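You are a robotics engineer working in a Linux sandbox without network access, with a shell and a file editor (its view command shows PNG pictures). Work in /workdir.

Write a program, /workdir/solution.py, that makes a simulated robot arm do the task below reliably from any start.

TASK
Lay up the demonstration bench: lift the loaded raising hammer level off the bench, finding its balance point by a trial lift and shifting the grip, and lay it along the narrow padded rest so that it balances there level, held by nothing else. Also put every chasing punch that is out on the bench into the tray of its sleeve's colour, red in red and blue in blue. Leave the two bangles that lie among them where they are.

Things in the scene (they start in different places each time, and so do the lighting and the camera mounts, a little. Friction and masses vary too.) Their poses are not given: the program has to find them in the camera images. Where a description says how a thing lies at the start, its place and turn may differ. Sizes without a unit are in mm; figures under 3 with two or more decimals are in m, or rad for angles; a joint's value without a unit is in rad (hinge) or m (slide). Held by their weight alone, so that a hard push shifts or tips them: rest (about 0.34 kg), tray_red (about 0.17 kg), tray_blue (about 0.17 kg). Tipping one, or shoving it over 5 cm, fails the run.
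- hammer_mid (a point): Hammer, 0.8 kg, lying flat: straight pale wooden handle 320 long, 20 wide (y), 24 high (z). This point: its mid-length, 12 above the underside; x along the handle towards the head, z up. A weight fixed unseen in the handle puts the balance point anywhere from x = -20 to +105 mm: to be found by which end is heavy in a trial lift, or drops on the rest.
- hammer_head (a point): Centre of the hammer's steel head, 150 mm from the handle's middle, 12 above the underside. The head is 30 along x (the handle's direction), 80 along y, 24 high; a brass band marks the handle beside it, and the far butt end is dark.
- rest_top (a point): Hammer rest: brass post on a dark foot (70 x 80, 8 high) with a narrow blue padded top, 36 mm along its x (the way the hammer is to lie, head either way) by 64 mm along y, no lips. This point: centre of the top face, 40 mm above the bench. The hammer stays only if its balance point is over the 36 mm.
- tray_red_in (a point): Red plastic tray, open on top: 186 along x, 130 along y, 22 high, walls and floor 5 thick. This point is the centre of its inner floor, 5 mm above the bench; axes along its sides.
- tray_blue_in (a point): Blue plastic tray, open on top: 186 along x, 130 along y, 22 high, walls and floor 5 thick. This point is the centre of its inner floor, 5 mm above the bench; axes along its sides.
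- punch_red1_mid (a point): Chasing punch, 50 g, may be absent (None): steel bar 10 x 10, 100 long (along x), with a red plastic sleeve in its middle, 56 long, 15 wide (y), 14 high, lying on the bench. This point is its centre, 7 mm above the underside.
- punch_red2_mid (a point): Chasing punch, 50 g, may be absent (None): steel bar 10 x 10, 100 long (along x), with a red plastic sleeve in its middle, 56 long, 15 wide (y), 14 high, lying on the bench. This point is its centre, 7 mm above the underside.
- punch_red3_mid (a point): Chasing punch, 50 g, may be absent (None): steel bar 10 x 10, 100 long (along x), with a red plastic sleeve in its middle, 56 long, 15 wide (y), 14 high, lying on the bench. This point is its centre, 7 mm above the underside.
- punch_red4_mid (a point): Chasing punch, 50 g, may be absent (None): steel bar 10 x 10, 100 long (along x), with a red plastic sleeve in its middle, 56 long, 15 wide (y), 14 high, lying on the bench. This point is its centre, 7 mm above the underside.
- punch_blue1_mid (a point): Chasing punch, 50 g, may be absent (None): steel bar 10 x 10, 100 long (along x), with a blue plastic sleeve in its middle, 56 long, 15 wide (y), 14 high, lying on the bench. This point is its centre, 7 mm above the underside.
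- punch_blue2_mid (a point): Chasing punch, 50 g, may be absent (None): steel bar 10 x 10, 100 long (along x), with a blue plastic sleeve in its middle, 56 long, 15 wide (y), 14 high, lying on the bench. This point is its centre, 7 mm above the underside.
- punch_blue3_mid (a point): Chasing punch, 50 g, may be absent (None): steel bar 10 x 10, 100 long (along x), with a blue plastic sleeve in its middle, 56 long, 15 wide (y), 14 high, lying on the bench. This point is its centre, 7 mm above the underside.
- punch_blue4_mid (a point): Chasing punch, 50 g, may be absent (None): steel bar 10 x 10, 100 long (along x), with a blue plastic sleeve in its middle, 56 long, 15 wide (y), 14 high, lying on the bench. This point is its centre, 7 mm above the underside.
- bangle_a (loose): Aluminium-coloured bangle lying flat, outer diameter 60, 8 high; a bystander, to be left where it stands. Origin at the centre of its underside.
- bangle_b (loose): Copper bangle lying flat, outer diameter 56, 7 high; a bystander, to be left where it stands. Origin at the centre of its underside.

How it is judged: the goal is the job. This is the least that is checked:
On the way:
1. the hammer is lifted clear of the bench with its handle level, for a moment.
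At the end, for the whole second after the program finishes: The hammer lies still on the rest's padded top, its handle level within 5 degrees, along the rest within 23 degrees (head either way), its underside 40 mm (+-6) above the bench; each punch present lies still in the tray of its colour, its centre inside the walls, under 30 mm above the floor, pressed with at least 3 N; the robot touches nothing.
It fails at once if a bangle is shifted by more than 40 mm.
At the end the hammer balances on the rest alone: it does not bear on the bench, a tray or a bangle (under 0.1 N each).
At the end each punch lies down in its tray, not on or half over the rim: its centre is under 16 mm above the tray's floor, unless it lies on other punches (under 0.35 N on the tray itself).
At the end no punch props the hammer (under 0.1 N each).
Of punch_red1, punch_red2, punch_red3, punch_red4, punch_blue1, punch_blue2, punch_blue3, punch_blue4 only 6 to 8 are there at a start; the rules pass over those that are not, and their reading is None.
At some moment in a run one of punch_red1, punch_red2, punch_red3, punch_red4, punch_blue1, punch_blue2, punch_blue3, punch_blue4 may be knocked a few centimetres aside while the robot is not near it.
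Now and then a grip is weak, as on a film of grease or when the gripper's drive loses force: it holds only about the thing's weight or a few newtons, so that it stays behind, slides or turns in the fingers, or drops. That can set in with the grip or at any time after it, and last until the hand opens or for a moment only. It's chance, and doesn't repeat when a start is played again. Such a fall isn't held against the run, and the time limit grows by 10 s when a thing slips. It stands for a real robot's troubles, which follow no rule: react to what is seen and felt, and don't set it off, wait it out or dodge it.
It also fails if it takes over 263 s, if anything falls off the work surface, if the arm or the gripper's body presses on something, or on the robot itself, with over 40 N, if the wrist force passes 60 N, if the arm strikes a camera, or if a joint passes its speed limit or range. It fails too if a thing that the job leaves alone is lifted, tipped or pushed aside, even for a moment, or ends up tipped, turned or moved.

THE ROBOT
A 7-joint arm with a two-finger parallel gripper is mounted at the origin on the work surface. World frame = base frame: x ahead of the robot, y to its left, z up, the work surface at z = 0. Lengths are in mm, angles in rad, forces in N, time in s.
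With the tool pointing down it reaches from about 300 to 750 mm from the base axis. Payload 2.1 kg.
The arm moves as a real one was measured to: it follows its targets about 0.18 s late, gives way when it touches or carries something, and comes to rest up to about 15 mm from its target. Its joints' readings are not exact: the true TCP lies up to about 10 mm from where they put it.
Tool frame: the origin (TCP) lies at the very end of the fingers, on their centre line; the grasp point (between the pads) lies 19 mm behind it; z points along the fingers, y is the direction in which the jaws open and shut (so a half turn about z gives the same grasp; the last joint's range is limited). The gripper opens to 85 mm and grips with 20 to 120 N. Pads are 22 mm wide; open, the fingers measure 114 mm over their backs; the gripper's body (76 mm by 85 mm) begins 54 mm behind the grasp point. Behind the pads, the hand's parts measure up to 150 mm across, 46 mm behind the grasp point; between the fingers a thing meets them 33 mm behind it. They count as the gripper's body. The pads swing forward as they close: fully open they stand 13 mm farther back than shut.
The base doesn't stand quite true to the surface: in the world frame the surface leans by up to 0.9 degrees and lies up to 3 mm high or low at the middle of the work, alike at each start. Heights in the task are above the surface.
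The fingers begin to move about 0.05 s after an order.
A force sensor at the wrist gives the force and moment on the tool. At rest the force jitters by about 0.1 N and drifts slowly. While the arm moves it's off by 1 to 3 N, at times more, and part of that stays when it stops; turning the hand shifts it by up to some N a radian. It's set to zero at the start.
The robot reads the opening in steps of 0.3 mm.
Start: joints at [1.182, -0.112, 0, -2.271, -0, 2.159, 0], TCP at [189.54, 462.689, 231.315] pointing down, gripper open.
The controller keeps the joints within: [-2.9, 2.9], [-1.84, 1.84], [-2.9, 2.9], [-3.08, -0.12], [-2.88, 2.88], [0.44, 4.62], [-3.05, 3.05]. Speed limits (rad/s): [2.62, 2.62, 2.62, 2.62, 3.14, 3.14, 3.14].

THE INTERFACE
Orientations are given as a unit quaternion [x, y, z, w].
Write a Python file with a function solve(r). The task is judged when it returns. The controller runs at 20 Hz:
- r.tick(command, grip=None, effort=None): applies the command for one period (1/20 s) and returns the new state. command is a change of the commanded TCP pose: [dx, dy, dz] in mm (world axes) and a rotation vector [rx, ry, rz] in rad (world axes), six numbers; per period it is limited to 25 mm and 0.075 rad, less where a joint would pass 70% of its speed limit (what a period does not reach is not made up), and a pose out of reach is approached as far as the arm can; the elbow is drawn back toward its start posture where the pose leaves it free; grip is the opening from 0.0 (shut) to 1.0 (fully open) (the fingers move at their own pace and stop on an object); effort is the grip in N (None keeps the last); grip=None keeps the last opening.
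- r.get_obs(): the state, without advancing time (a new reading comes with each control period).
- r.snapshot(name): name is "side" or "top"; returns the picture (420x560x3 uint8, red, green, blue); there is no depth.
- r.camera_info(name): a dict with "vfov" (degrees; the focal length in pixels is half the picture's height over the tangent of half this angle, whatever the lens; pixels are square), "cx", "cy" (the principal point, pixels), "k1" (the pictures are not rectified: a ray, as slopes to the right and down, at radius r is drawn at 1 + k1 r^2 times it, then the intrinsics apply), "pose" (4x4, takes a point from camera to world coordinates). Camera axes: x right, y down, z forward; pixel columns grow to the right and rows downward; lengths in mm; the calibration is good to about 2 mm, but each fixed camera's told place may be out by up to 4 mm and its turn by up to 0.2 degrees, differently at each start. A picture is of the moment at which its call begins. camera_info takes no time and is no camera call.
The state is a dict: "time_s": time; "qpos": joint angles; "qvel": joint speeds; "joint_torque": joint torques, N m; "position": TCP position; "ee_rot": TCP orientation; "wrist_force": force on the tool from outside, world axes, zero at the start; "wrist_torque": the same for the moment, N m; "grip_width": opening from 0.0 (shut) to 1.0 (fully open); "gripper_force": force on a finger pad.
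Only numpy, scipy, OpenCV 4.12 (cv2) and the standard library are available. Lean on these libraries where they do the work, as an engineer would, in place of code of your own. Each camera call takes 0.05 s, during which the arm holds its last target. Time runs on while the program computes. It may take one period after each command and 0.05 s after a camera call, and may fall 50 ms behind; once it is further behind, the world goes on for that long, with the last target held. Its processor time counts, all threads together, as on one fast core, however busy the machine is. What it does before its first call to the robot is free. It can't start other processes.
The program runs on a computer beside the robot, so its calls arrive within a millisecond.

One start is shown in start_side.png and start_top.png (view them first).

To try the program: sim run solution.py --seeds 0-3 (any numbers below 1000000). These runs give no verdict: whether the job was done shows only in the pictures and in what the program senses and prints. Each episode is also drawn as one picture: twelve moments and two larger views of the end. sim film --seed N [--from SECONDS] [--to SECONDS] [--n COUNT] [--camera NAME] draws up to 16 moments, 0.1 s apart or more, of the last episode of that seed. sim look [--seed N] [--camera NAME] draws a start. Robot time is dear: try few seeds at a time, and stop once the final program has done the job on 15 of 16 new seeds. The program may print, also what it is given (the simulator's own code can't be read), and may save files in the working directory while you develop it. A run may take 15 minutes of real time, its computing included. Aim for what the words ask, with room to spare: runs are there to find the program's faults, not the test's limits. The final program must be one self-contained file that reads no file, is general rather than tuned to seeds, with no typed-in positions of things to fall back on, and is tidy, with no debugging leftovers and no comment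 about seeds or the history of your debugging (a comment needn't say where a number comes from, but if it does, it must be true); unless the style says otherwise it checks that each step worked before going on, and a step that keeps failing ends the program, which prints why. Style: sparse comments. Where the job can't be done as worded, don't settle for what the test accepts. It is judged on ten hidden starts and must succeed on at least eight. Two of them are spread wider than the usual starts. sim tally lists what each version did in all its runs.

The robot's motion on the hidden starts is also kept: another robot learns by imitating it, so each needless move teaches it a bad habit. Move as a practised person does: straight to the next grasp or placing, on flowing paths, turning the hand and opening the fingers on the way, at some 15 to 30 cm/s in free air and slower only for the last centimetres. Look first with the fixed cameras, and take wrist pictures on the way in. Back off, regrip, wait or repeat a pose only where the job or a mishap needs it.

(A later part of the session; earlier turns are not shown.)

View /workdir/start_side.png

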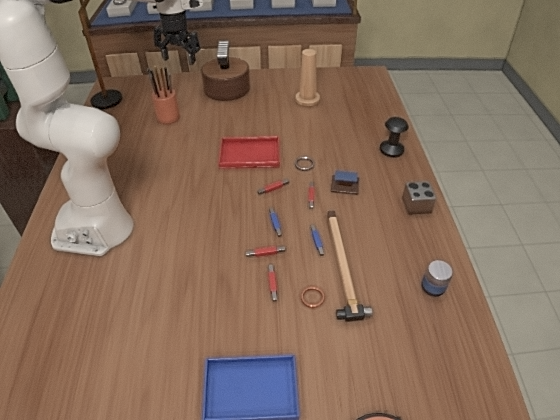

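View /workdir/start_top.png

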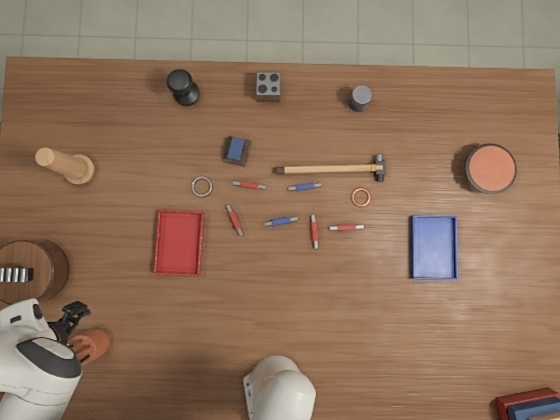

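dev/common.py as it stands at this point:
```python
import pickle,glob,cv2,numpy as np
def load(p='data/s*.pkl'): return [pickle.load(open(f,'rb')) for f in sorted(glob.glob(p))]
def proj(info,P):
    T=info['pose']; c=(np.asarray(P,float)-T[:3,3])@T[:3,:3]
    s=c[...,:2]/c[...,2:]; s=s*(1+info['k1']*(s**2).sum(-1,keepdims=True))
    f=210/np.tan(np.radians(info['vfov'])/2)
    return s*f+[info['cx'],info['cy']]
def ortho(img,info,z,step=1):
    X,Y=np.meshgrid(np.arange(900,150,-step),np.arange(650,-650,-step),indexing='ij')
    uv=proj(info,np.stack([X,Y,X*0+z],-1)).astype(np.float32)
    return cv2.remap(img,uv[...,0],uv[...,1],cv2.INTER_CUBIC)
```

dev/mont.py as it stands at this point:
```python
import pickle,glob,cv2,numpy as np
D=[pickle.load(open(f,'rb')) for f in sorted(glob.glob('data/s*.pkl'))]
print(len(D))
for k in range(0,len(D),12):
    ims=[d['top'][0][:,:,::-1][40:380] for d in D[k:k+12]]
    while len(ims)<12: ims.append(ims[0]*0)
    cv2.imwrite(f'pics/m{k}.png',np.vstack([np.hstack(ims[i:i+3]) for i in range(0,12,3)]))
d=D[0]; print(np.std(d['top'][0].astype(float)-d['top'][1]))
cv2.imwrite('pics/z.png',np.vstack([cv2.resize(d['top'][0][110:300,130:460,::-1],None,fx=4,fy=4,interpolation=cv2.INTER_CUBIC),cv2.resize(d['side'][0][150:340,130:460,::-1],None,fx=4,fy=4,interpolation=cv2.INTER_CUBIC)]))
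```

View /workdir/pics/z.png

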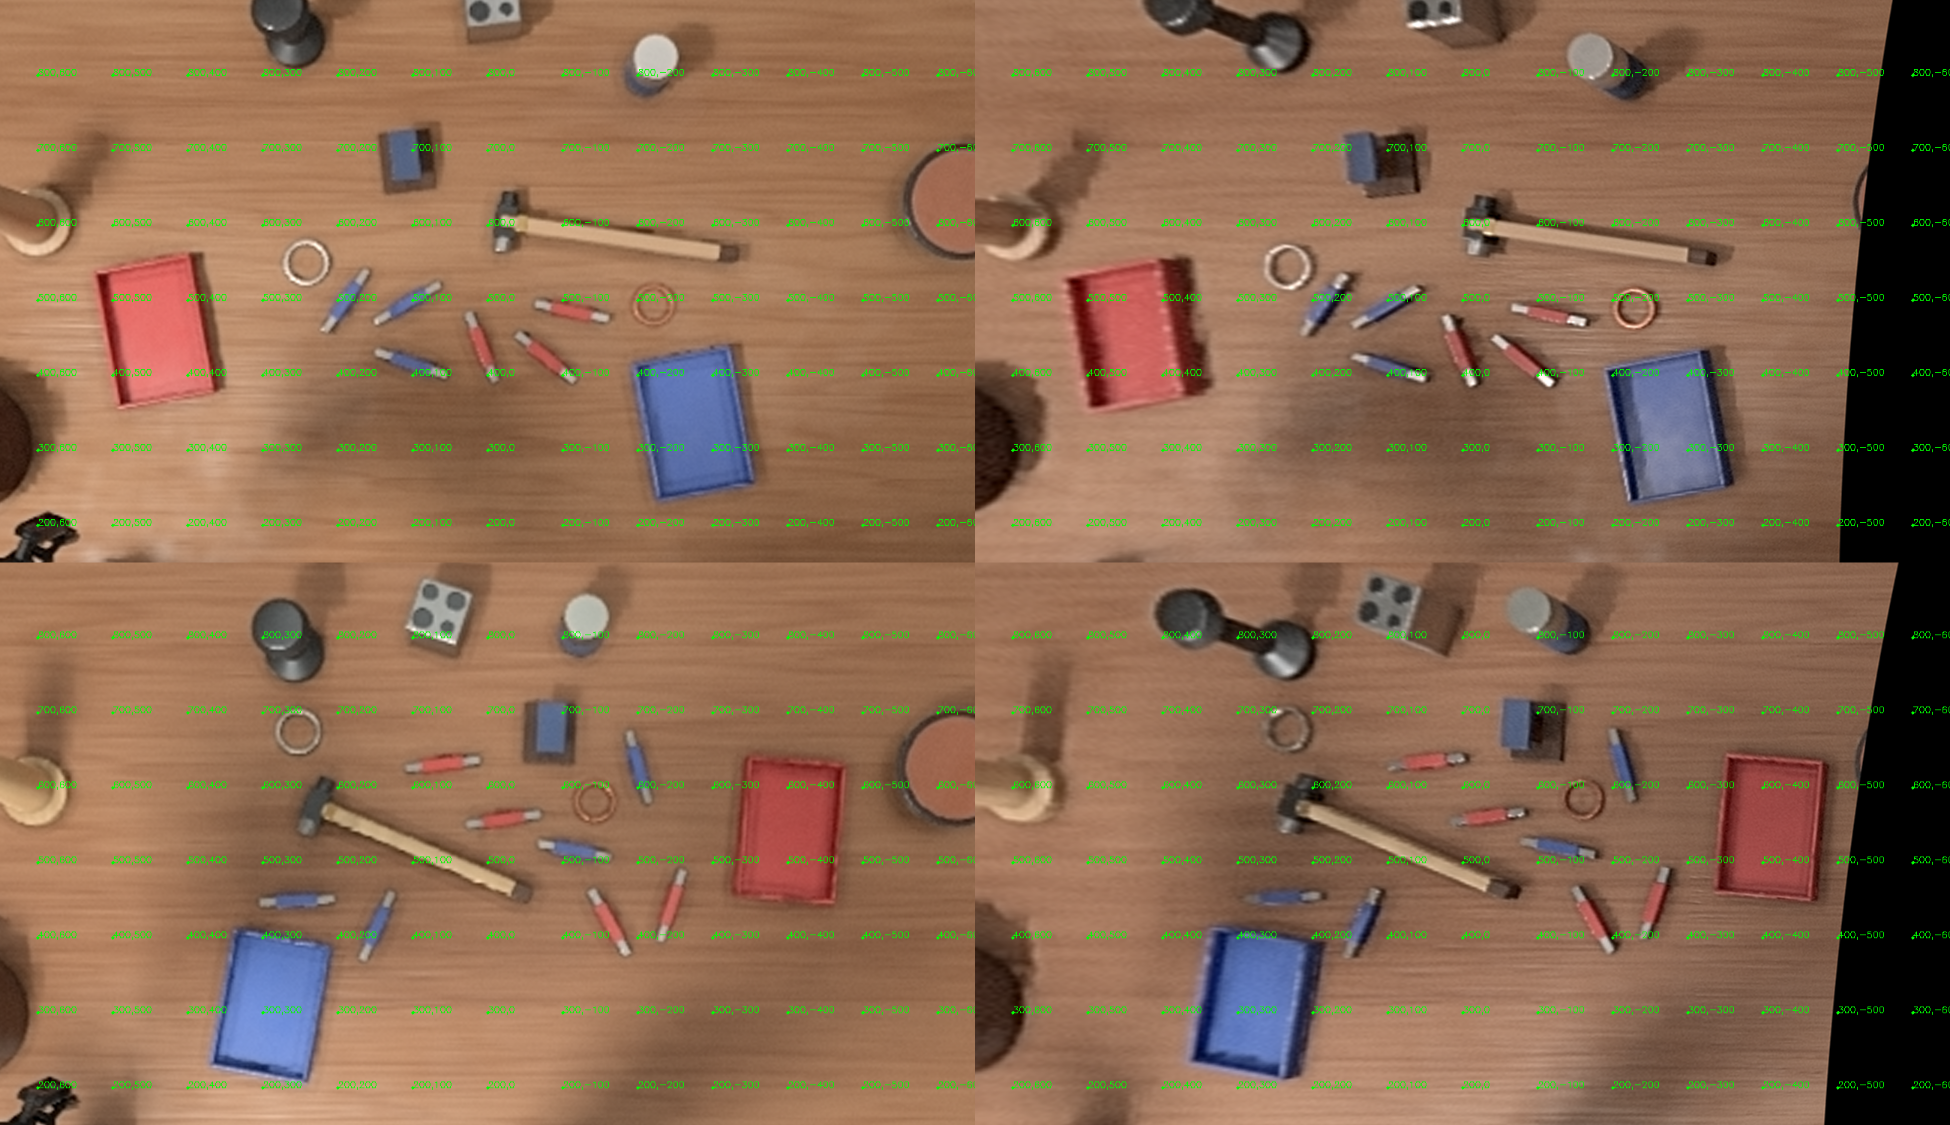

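```bash
cd /workdir; cat > dev/exp1.py <<'E'
import pickle, time, numpy as np
from scipy.spatial.transform import Rotation as R
def down(yaw): return R.from_euler('z',yaw)*R.from_euler('x',np.pi)
def solve(r):
    o=r.get_obs(); log=[]; shots=[]
    S={'p':np.array([189.54,462.689,231.315]),'R':down(1.182),'o':o}
    def tick(p,Rr,g=None):
        o=r.tick(np.r_[p-S['p'],(Rr*S['R'].inv()).as_rotvec()],grip=g); S.update(p=p.copy(),R=Rr,o=o)
        log.append(dict(o,cp=p.copy(),cq=Rr.as_quat(),g=g)); return o
    def move(p,yaw,T,g=None,hold=12):
        p0,R0=S['p'].copy(),S['R']; dr=(down(yaw)*R0.inv()).as_rotvec(); n=int(T*20)
        for i in range(1,n+1):
            s=i/n; s=s**3*(10-15*s+6*s*s)
            tick(p0+s*(np.array(p)-p0),R.from_rotvec(dr*s)*R0,g)
        for i in range(hold): tick(S['p'],S['R'],g)
    def shot(): shots.append(dict(obs=S['o'],top=r.snapshot('top'),side=r.snapshot('side')))
    shot()
    for (x,y,yaw) in [(680,420,0.5),(330,50,1.4),(720,-300,-1.2),(330,-430,-0.3)]:
        move([x,y,150],yaw,2.4,0.5,0)
        move([x,y,40],yaw,1,0.5); shot()
        move([x,y,40],yaw,.1,0.0); shot()
        f0=S['o']['wrist_force'][2]
        for i in range(80):
            o=tick(S['p']-[0,0,1.],S['R'])
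            if o['wrist_force'][2]-f0>8: break
        for i in range(6): tick(S['p'],S['R'])
        print(x,y,S['p'],S['o']['position'].round(1),S['o']['wrist_force'].round(1)); shot()
        move([x,y,150],yaw,1,None,0)
    pickle.dump(dict(log=log,shots=shots,top_info=r.camera_info('top'),side_info=r.camera_info('side')),open(f'/workdir/data/e{time.time():.3f}.pkl','wb'))
E
sim run dev/exp1.py --seeds 0-1; python3 -c "import matplotlib; print(matplotlib.__version__)"
```

```text
seed 0: ran (38.22 s, 0.72 s of it while the program computed)
  peaks (forces smoothed over 0.04 s; joint_speed as a share of its limit): {'wrist_N': 15.46, 'joint_speed': 0.6}
  printed:
    680 420 [680. 420. -20.] [674.4 418.3  -3. ] [-2.5 -3.1  8.5]
    330 50 [330.  50. -11.] [324.2  48.1  -3.3] [-6.9 -2.7 13.8]
    720 -300 [ 720. -300.   -8.] [ 7.167e+02 -2.954e+02 -6.000e-01] [ 0.3 -2.9  3.9]
    330 -430 [ 330. -430.  -19.] [ 329.5 -424.7   -2.3] [-0.4  1.4  9.4]
seed 1: ran (37.95 s, 0.45 s of it while the program computed)
  peaks (forces smoothed over 0.04 s; joint_speed as a share of its limit): {'wrist_N': 15.47, 'joint_speed': 0.6}
  printed:
    680 420 [680. 420. -20.] [674.4 418.3  -2.9] [-5.  -2.8  9. ]
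    330 50 [330.  50. -11.] [324.3  48.   -3.3] [-6.  -2.3 13.8]
    720 -300 [ 720. -300.   -8.] [ 7.167e+02 -2.954e+02 -6.000e-01] [-2.5  1.6  3.6]
    330 -430 [ 330. -430.  -19.] [ 329.6 -424.7   -2.3] [-3.9  2.7  9.3]
seed 0 drawn, picture: /workdir/pics/film_22_0.png
seed 1 drawn, picture: /workdir/pics/film_22_1.png
2 run
Traceback (most recent call last):
  File "<string>", line 1, in <module>
    import matplotlib; print(matplotlib.__version__)
    ^^^^^^^^^^^^^^^^^
ModuleNotFoundError: No module named 'matplotlib'
```

```bash
cd /workdir; cat > dev/plot.py <<'E'
import cv2,numpy as np
def plot(panels,fn,W=1700,H=220):
    out=[]
    for name,Y in panels:
        Y=np.asarray(Y,float).reshape(len(Y),-1); im=np.full((H,W,3),255,np.uint8)
        lo,hi=np.nanmin(Y),np.nanmax(Y); hi+=1e-9
        fy=lambda v:(H-10-(v-lo)/(hi-lo)*(H-20))
        for v in np.linspace(lo,hi,5):
            cv2.line(im,(0,int(fy(v))),(W,int(fy(v))),(225,)*3); cv2.putText(im,f'{v:.3g}',(0,int(fy(v))+4),0,.4,(0,0,0))
        cv2.line(im,(0,int(fy(0))),(W,int(fy(0))),(120,)*3)
        for i in range(0,len(Y),20 if len(Y)<900 else 100):
            x=int(50+i/len(Y)*(W-50)); cv2.line(im,(x,0),(x,H),(235,)*3); cv2.putText(im,str(i//20),(x,H-2),0,.35,(0,0,0))
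        for k,c in zip(range(Y.shape[1]),[(0,0,255),(0,160,0),(255,0,0),(0,160,200),(200,0,200),(160,160,0),(0,0,0)]):
            cv2.polylines(im,[np.c_[50+np.arange(len(Y))/len(Y)*(W-50),fy(Y[:,k])].astype(np.int32)],0,c,1,cv2.LINE_AA)
        cv2.putText(im,name,(60,15),0,.5,(0,0,0)); out.append(im)
    cv2.imwrite(fn,np.vstack(out))
E
python3 - <<'E'
import sys; sys.path.insert(0,'dev')
from common import *; from plot import plot
from scipy.spatial.transform import Rotation as R
E=load('data/e*.pkl'); L=E[0]['log']
g=lambda k:np.array([l[k] for l in L])
cp=g('cp'); p=g('position'); lag=np.vstack([cp[:1]]*3+[cp[:-3]])
q=g('cq'); ql=np.vstack([q[:1]]*3+[q[:-3]])
plot([('cp',cp),('err',np.clip(p-lag,-25,25)),('rot',(R.from_quat(g('ee_rot'))*R.from_quat(ql).inv()).as_rotvec()),('F',g('wrist_force')),('M',g('wrist_torque')),('g',g('grip_width')),('q',g('qpos'))],'pics/z.png')
ims=[]
for e in E:
  for c in ('side','top'):
    row=[]
    for s in e['shots'][:1]+e['shots'][1::3]+e['shots'][3::3]:
        u,v=proj(e[c+'_info'],s['obs']['position'])
        im=cv2.resize(cv2.getRectSubPix(s[c][:,:,::-1].copy(),(54,70),(u,v-10)),None,fx=4,fy=4,interpolation=cv2.INTER_CUBIC)
        cv2.circle(im,(108,180),2,(0,255,0),-1); row.append(im)
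    ims.append(np.hstack(row))
cv2.imwrite('pics/y.png',np.vstack(ims))
E
```

View /workdir/pics/z.png

View /workdir/pics/y.png

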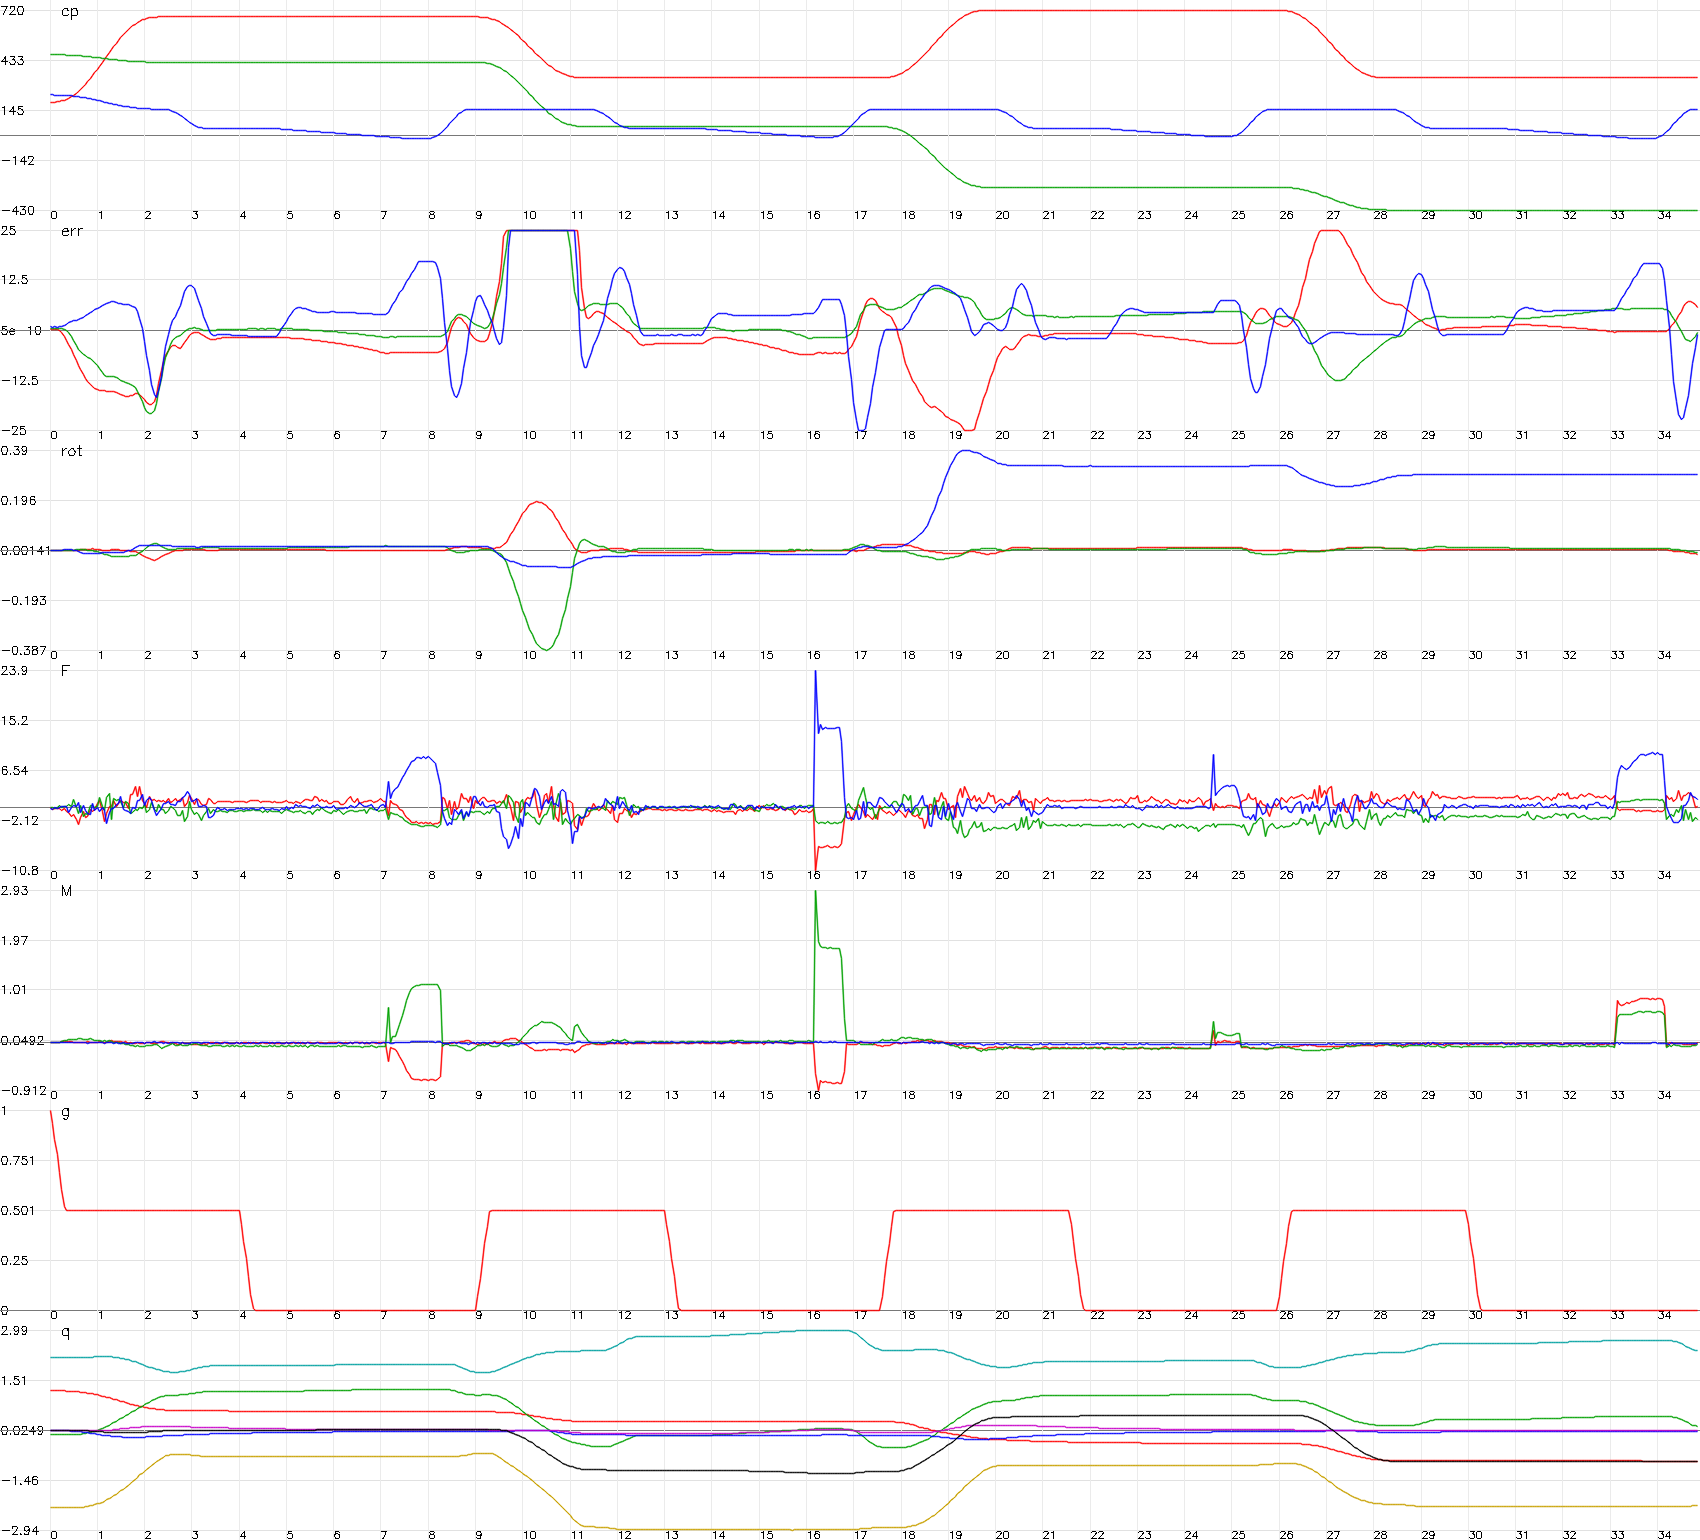

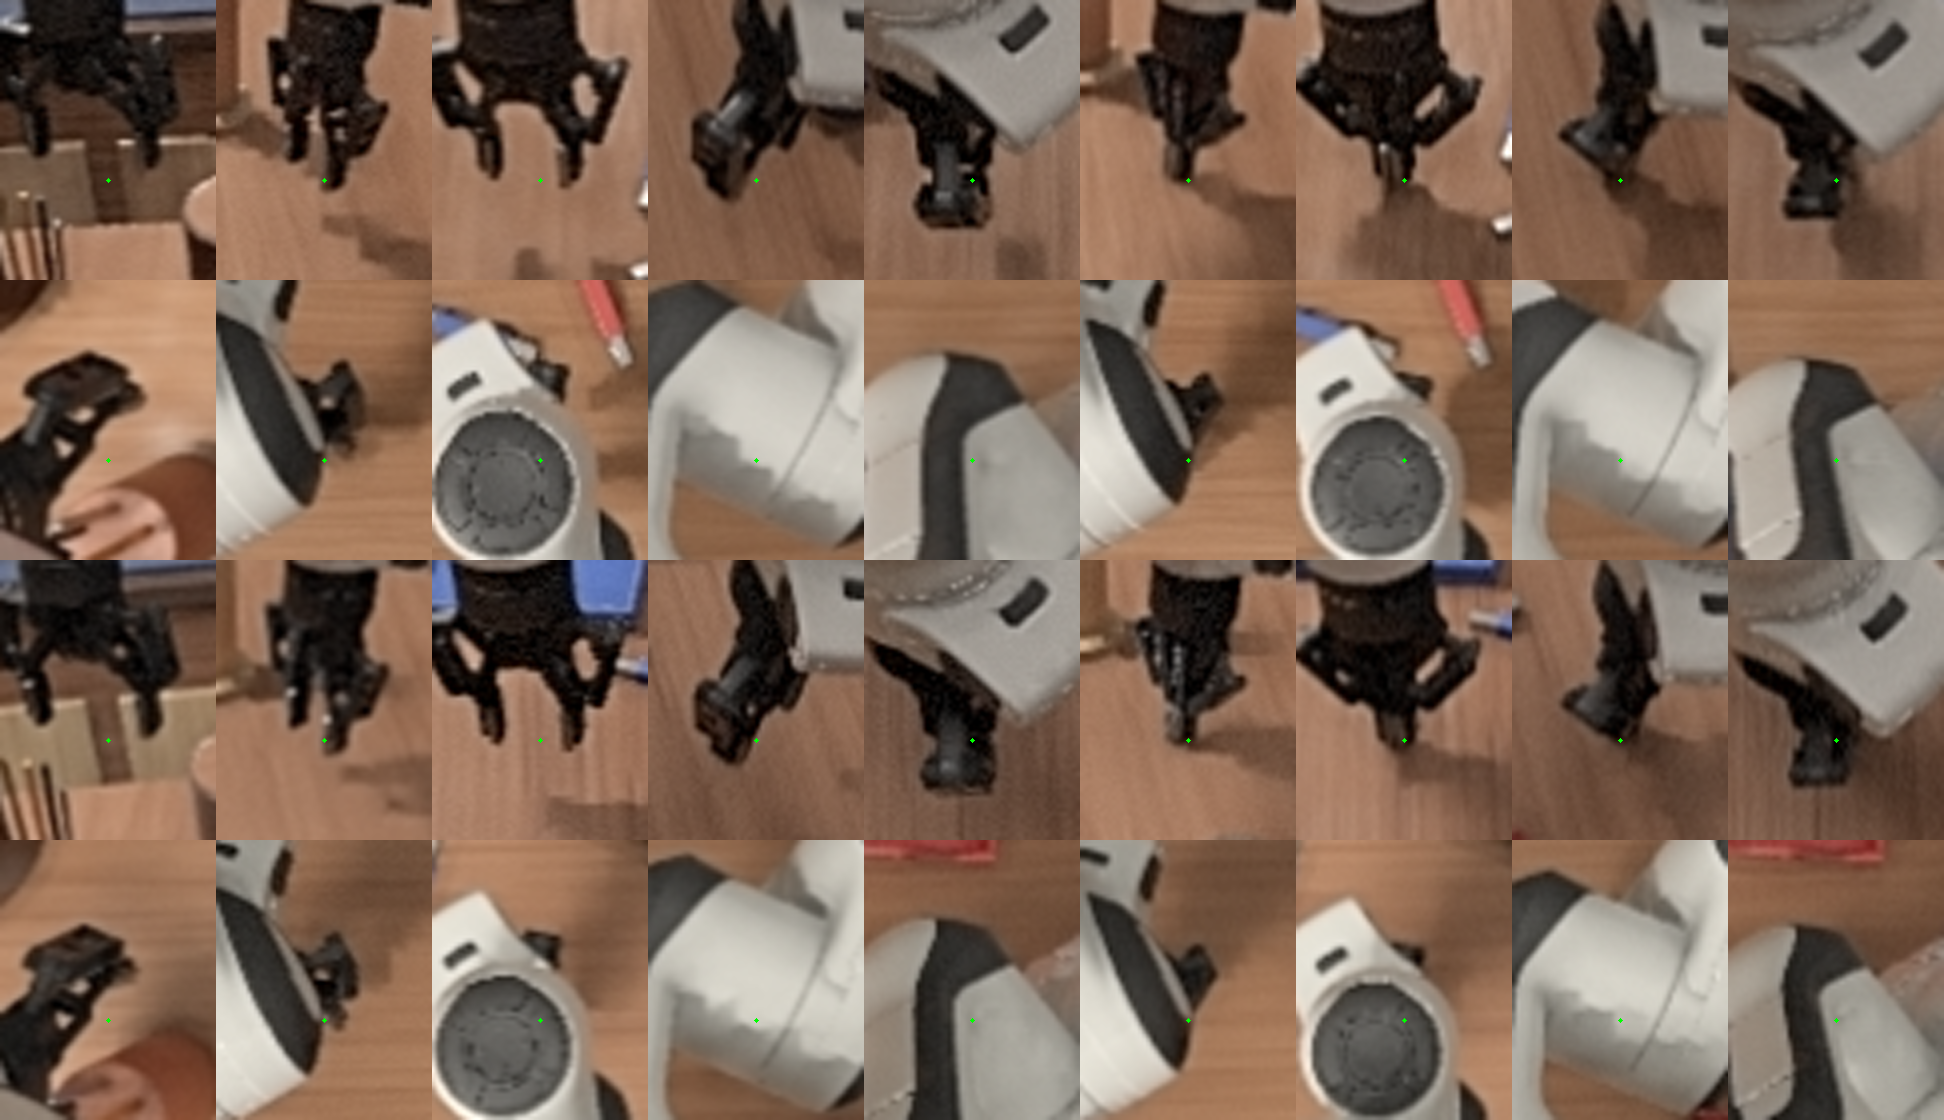

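```bash
cd /workdir; python3 - <<'E'
import sys; sys.path.insert(0,'dev')
from common import *
D=load()
rows=[]
for s,c in [(7,'top'),(13,'top'),(18,'top'),(2,'top'),(7,'side'),(13,'side'),(18,'side')]:
    im=D[s][c][0]; f=im.astype(np.float32); R_,G,B=cv2.split(f); S=R_+G+B+20
    red=(R_-2*G+B)/S; blue=(B-R_)/S; grey=1-(f.max(2)-f.min(2))/(f.max(2)+10)
    g=im[...,1]; lum=np.log((G+10)/(cv2.medianBlur(g,25)+10.))
    sl=np.s_[100:290,120:460] if c=='top' else np.s_[130:320,120:460]
    v=lambda a,lo,hi:cv2.cvtColor(np.clip((a[sl]-lo)/(hi-lo)*255,0,255).astype(np.uint8),8)
    rows.append(np.hstack([im[sl][...,::-1],v(red,-.1,.3),v(blue,-.3,.3),v(grey,.4,1),v(lum,-.6,.6)]))
cv2.imwrite('pics/z.png',cv2.resize(np.vstack(rows),None,fx=1.15,fy=1.15))
# FK check
def fk(q):
    T=np.eye(4);out=[]
    for a,d,al,t in zip([0,0,0,82.5,-82.5,0,88],[333,0,316,0,384,0,0],[0,-1,1,1,-1,1,1],q):
        al*=np.pi/2;ca,sa,ct,st=np.cos(al),np.sin(al),np.cos(t),np.sin(t)
        T=T@np.array([[ct,-st,0,a],[st*ca,ct*ca,-sa,-d*sa],[st*sa,ct*sa,ca,d*ca],[0,0,0,1]]);out.append(T)
    return out
from scipy.spatial.transform import Rotation as R
for l in load('data/e*.pkl')[0]['log'][::150]:
    T=fk(l['qpos'])[-1]; print((T[:3,:3].T@(l['position']-T[:3,3])).round(2),R.from_matrix(T[:3,:3].T@R.from_quat(l['ee_rot']).as_matrix()).as_rotvec().round(3))
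E
```

View /workdir/pics/z.png

```text
[  0.   -0.  280.4] [ 0. -0.  0.]
[  0.    0.  280.4] [0. 0. 0.]
[  0.   -0.  280.4] [0. 0. 0.]
[  0.   -0.  280.4] [ 0. -0.  0.]
[  0.   -0.  280.4] [0. 0. 0.]
```

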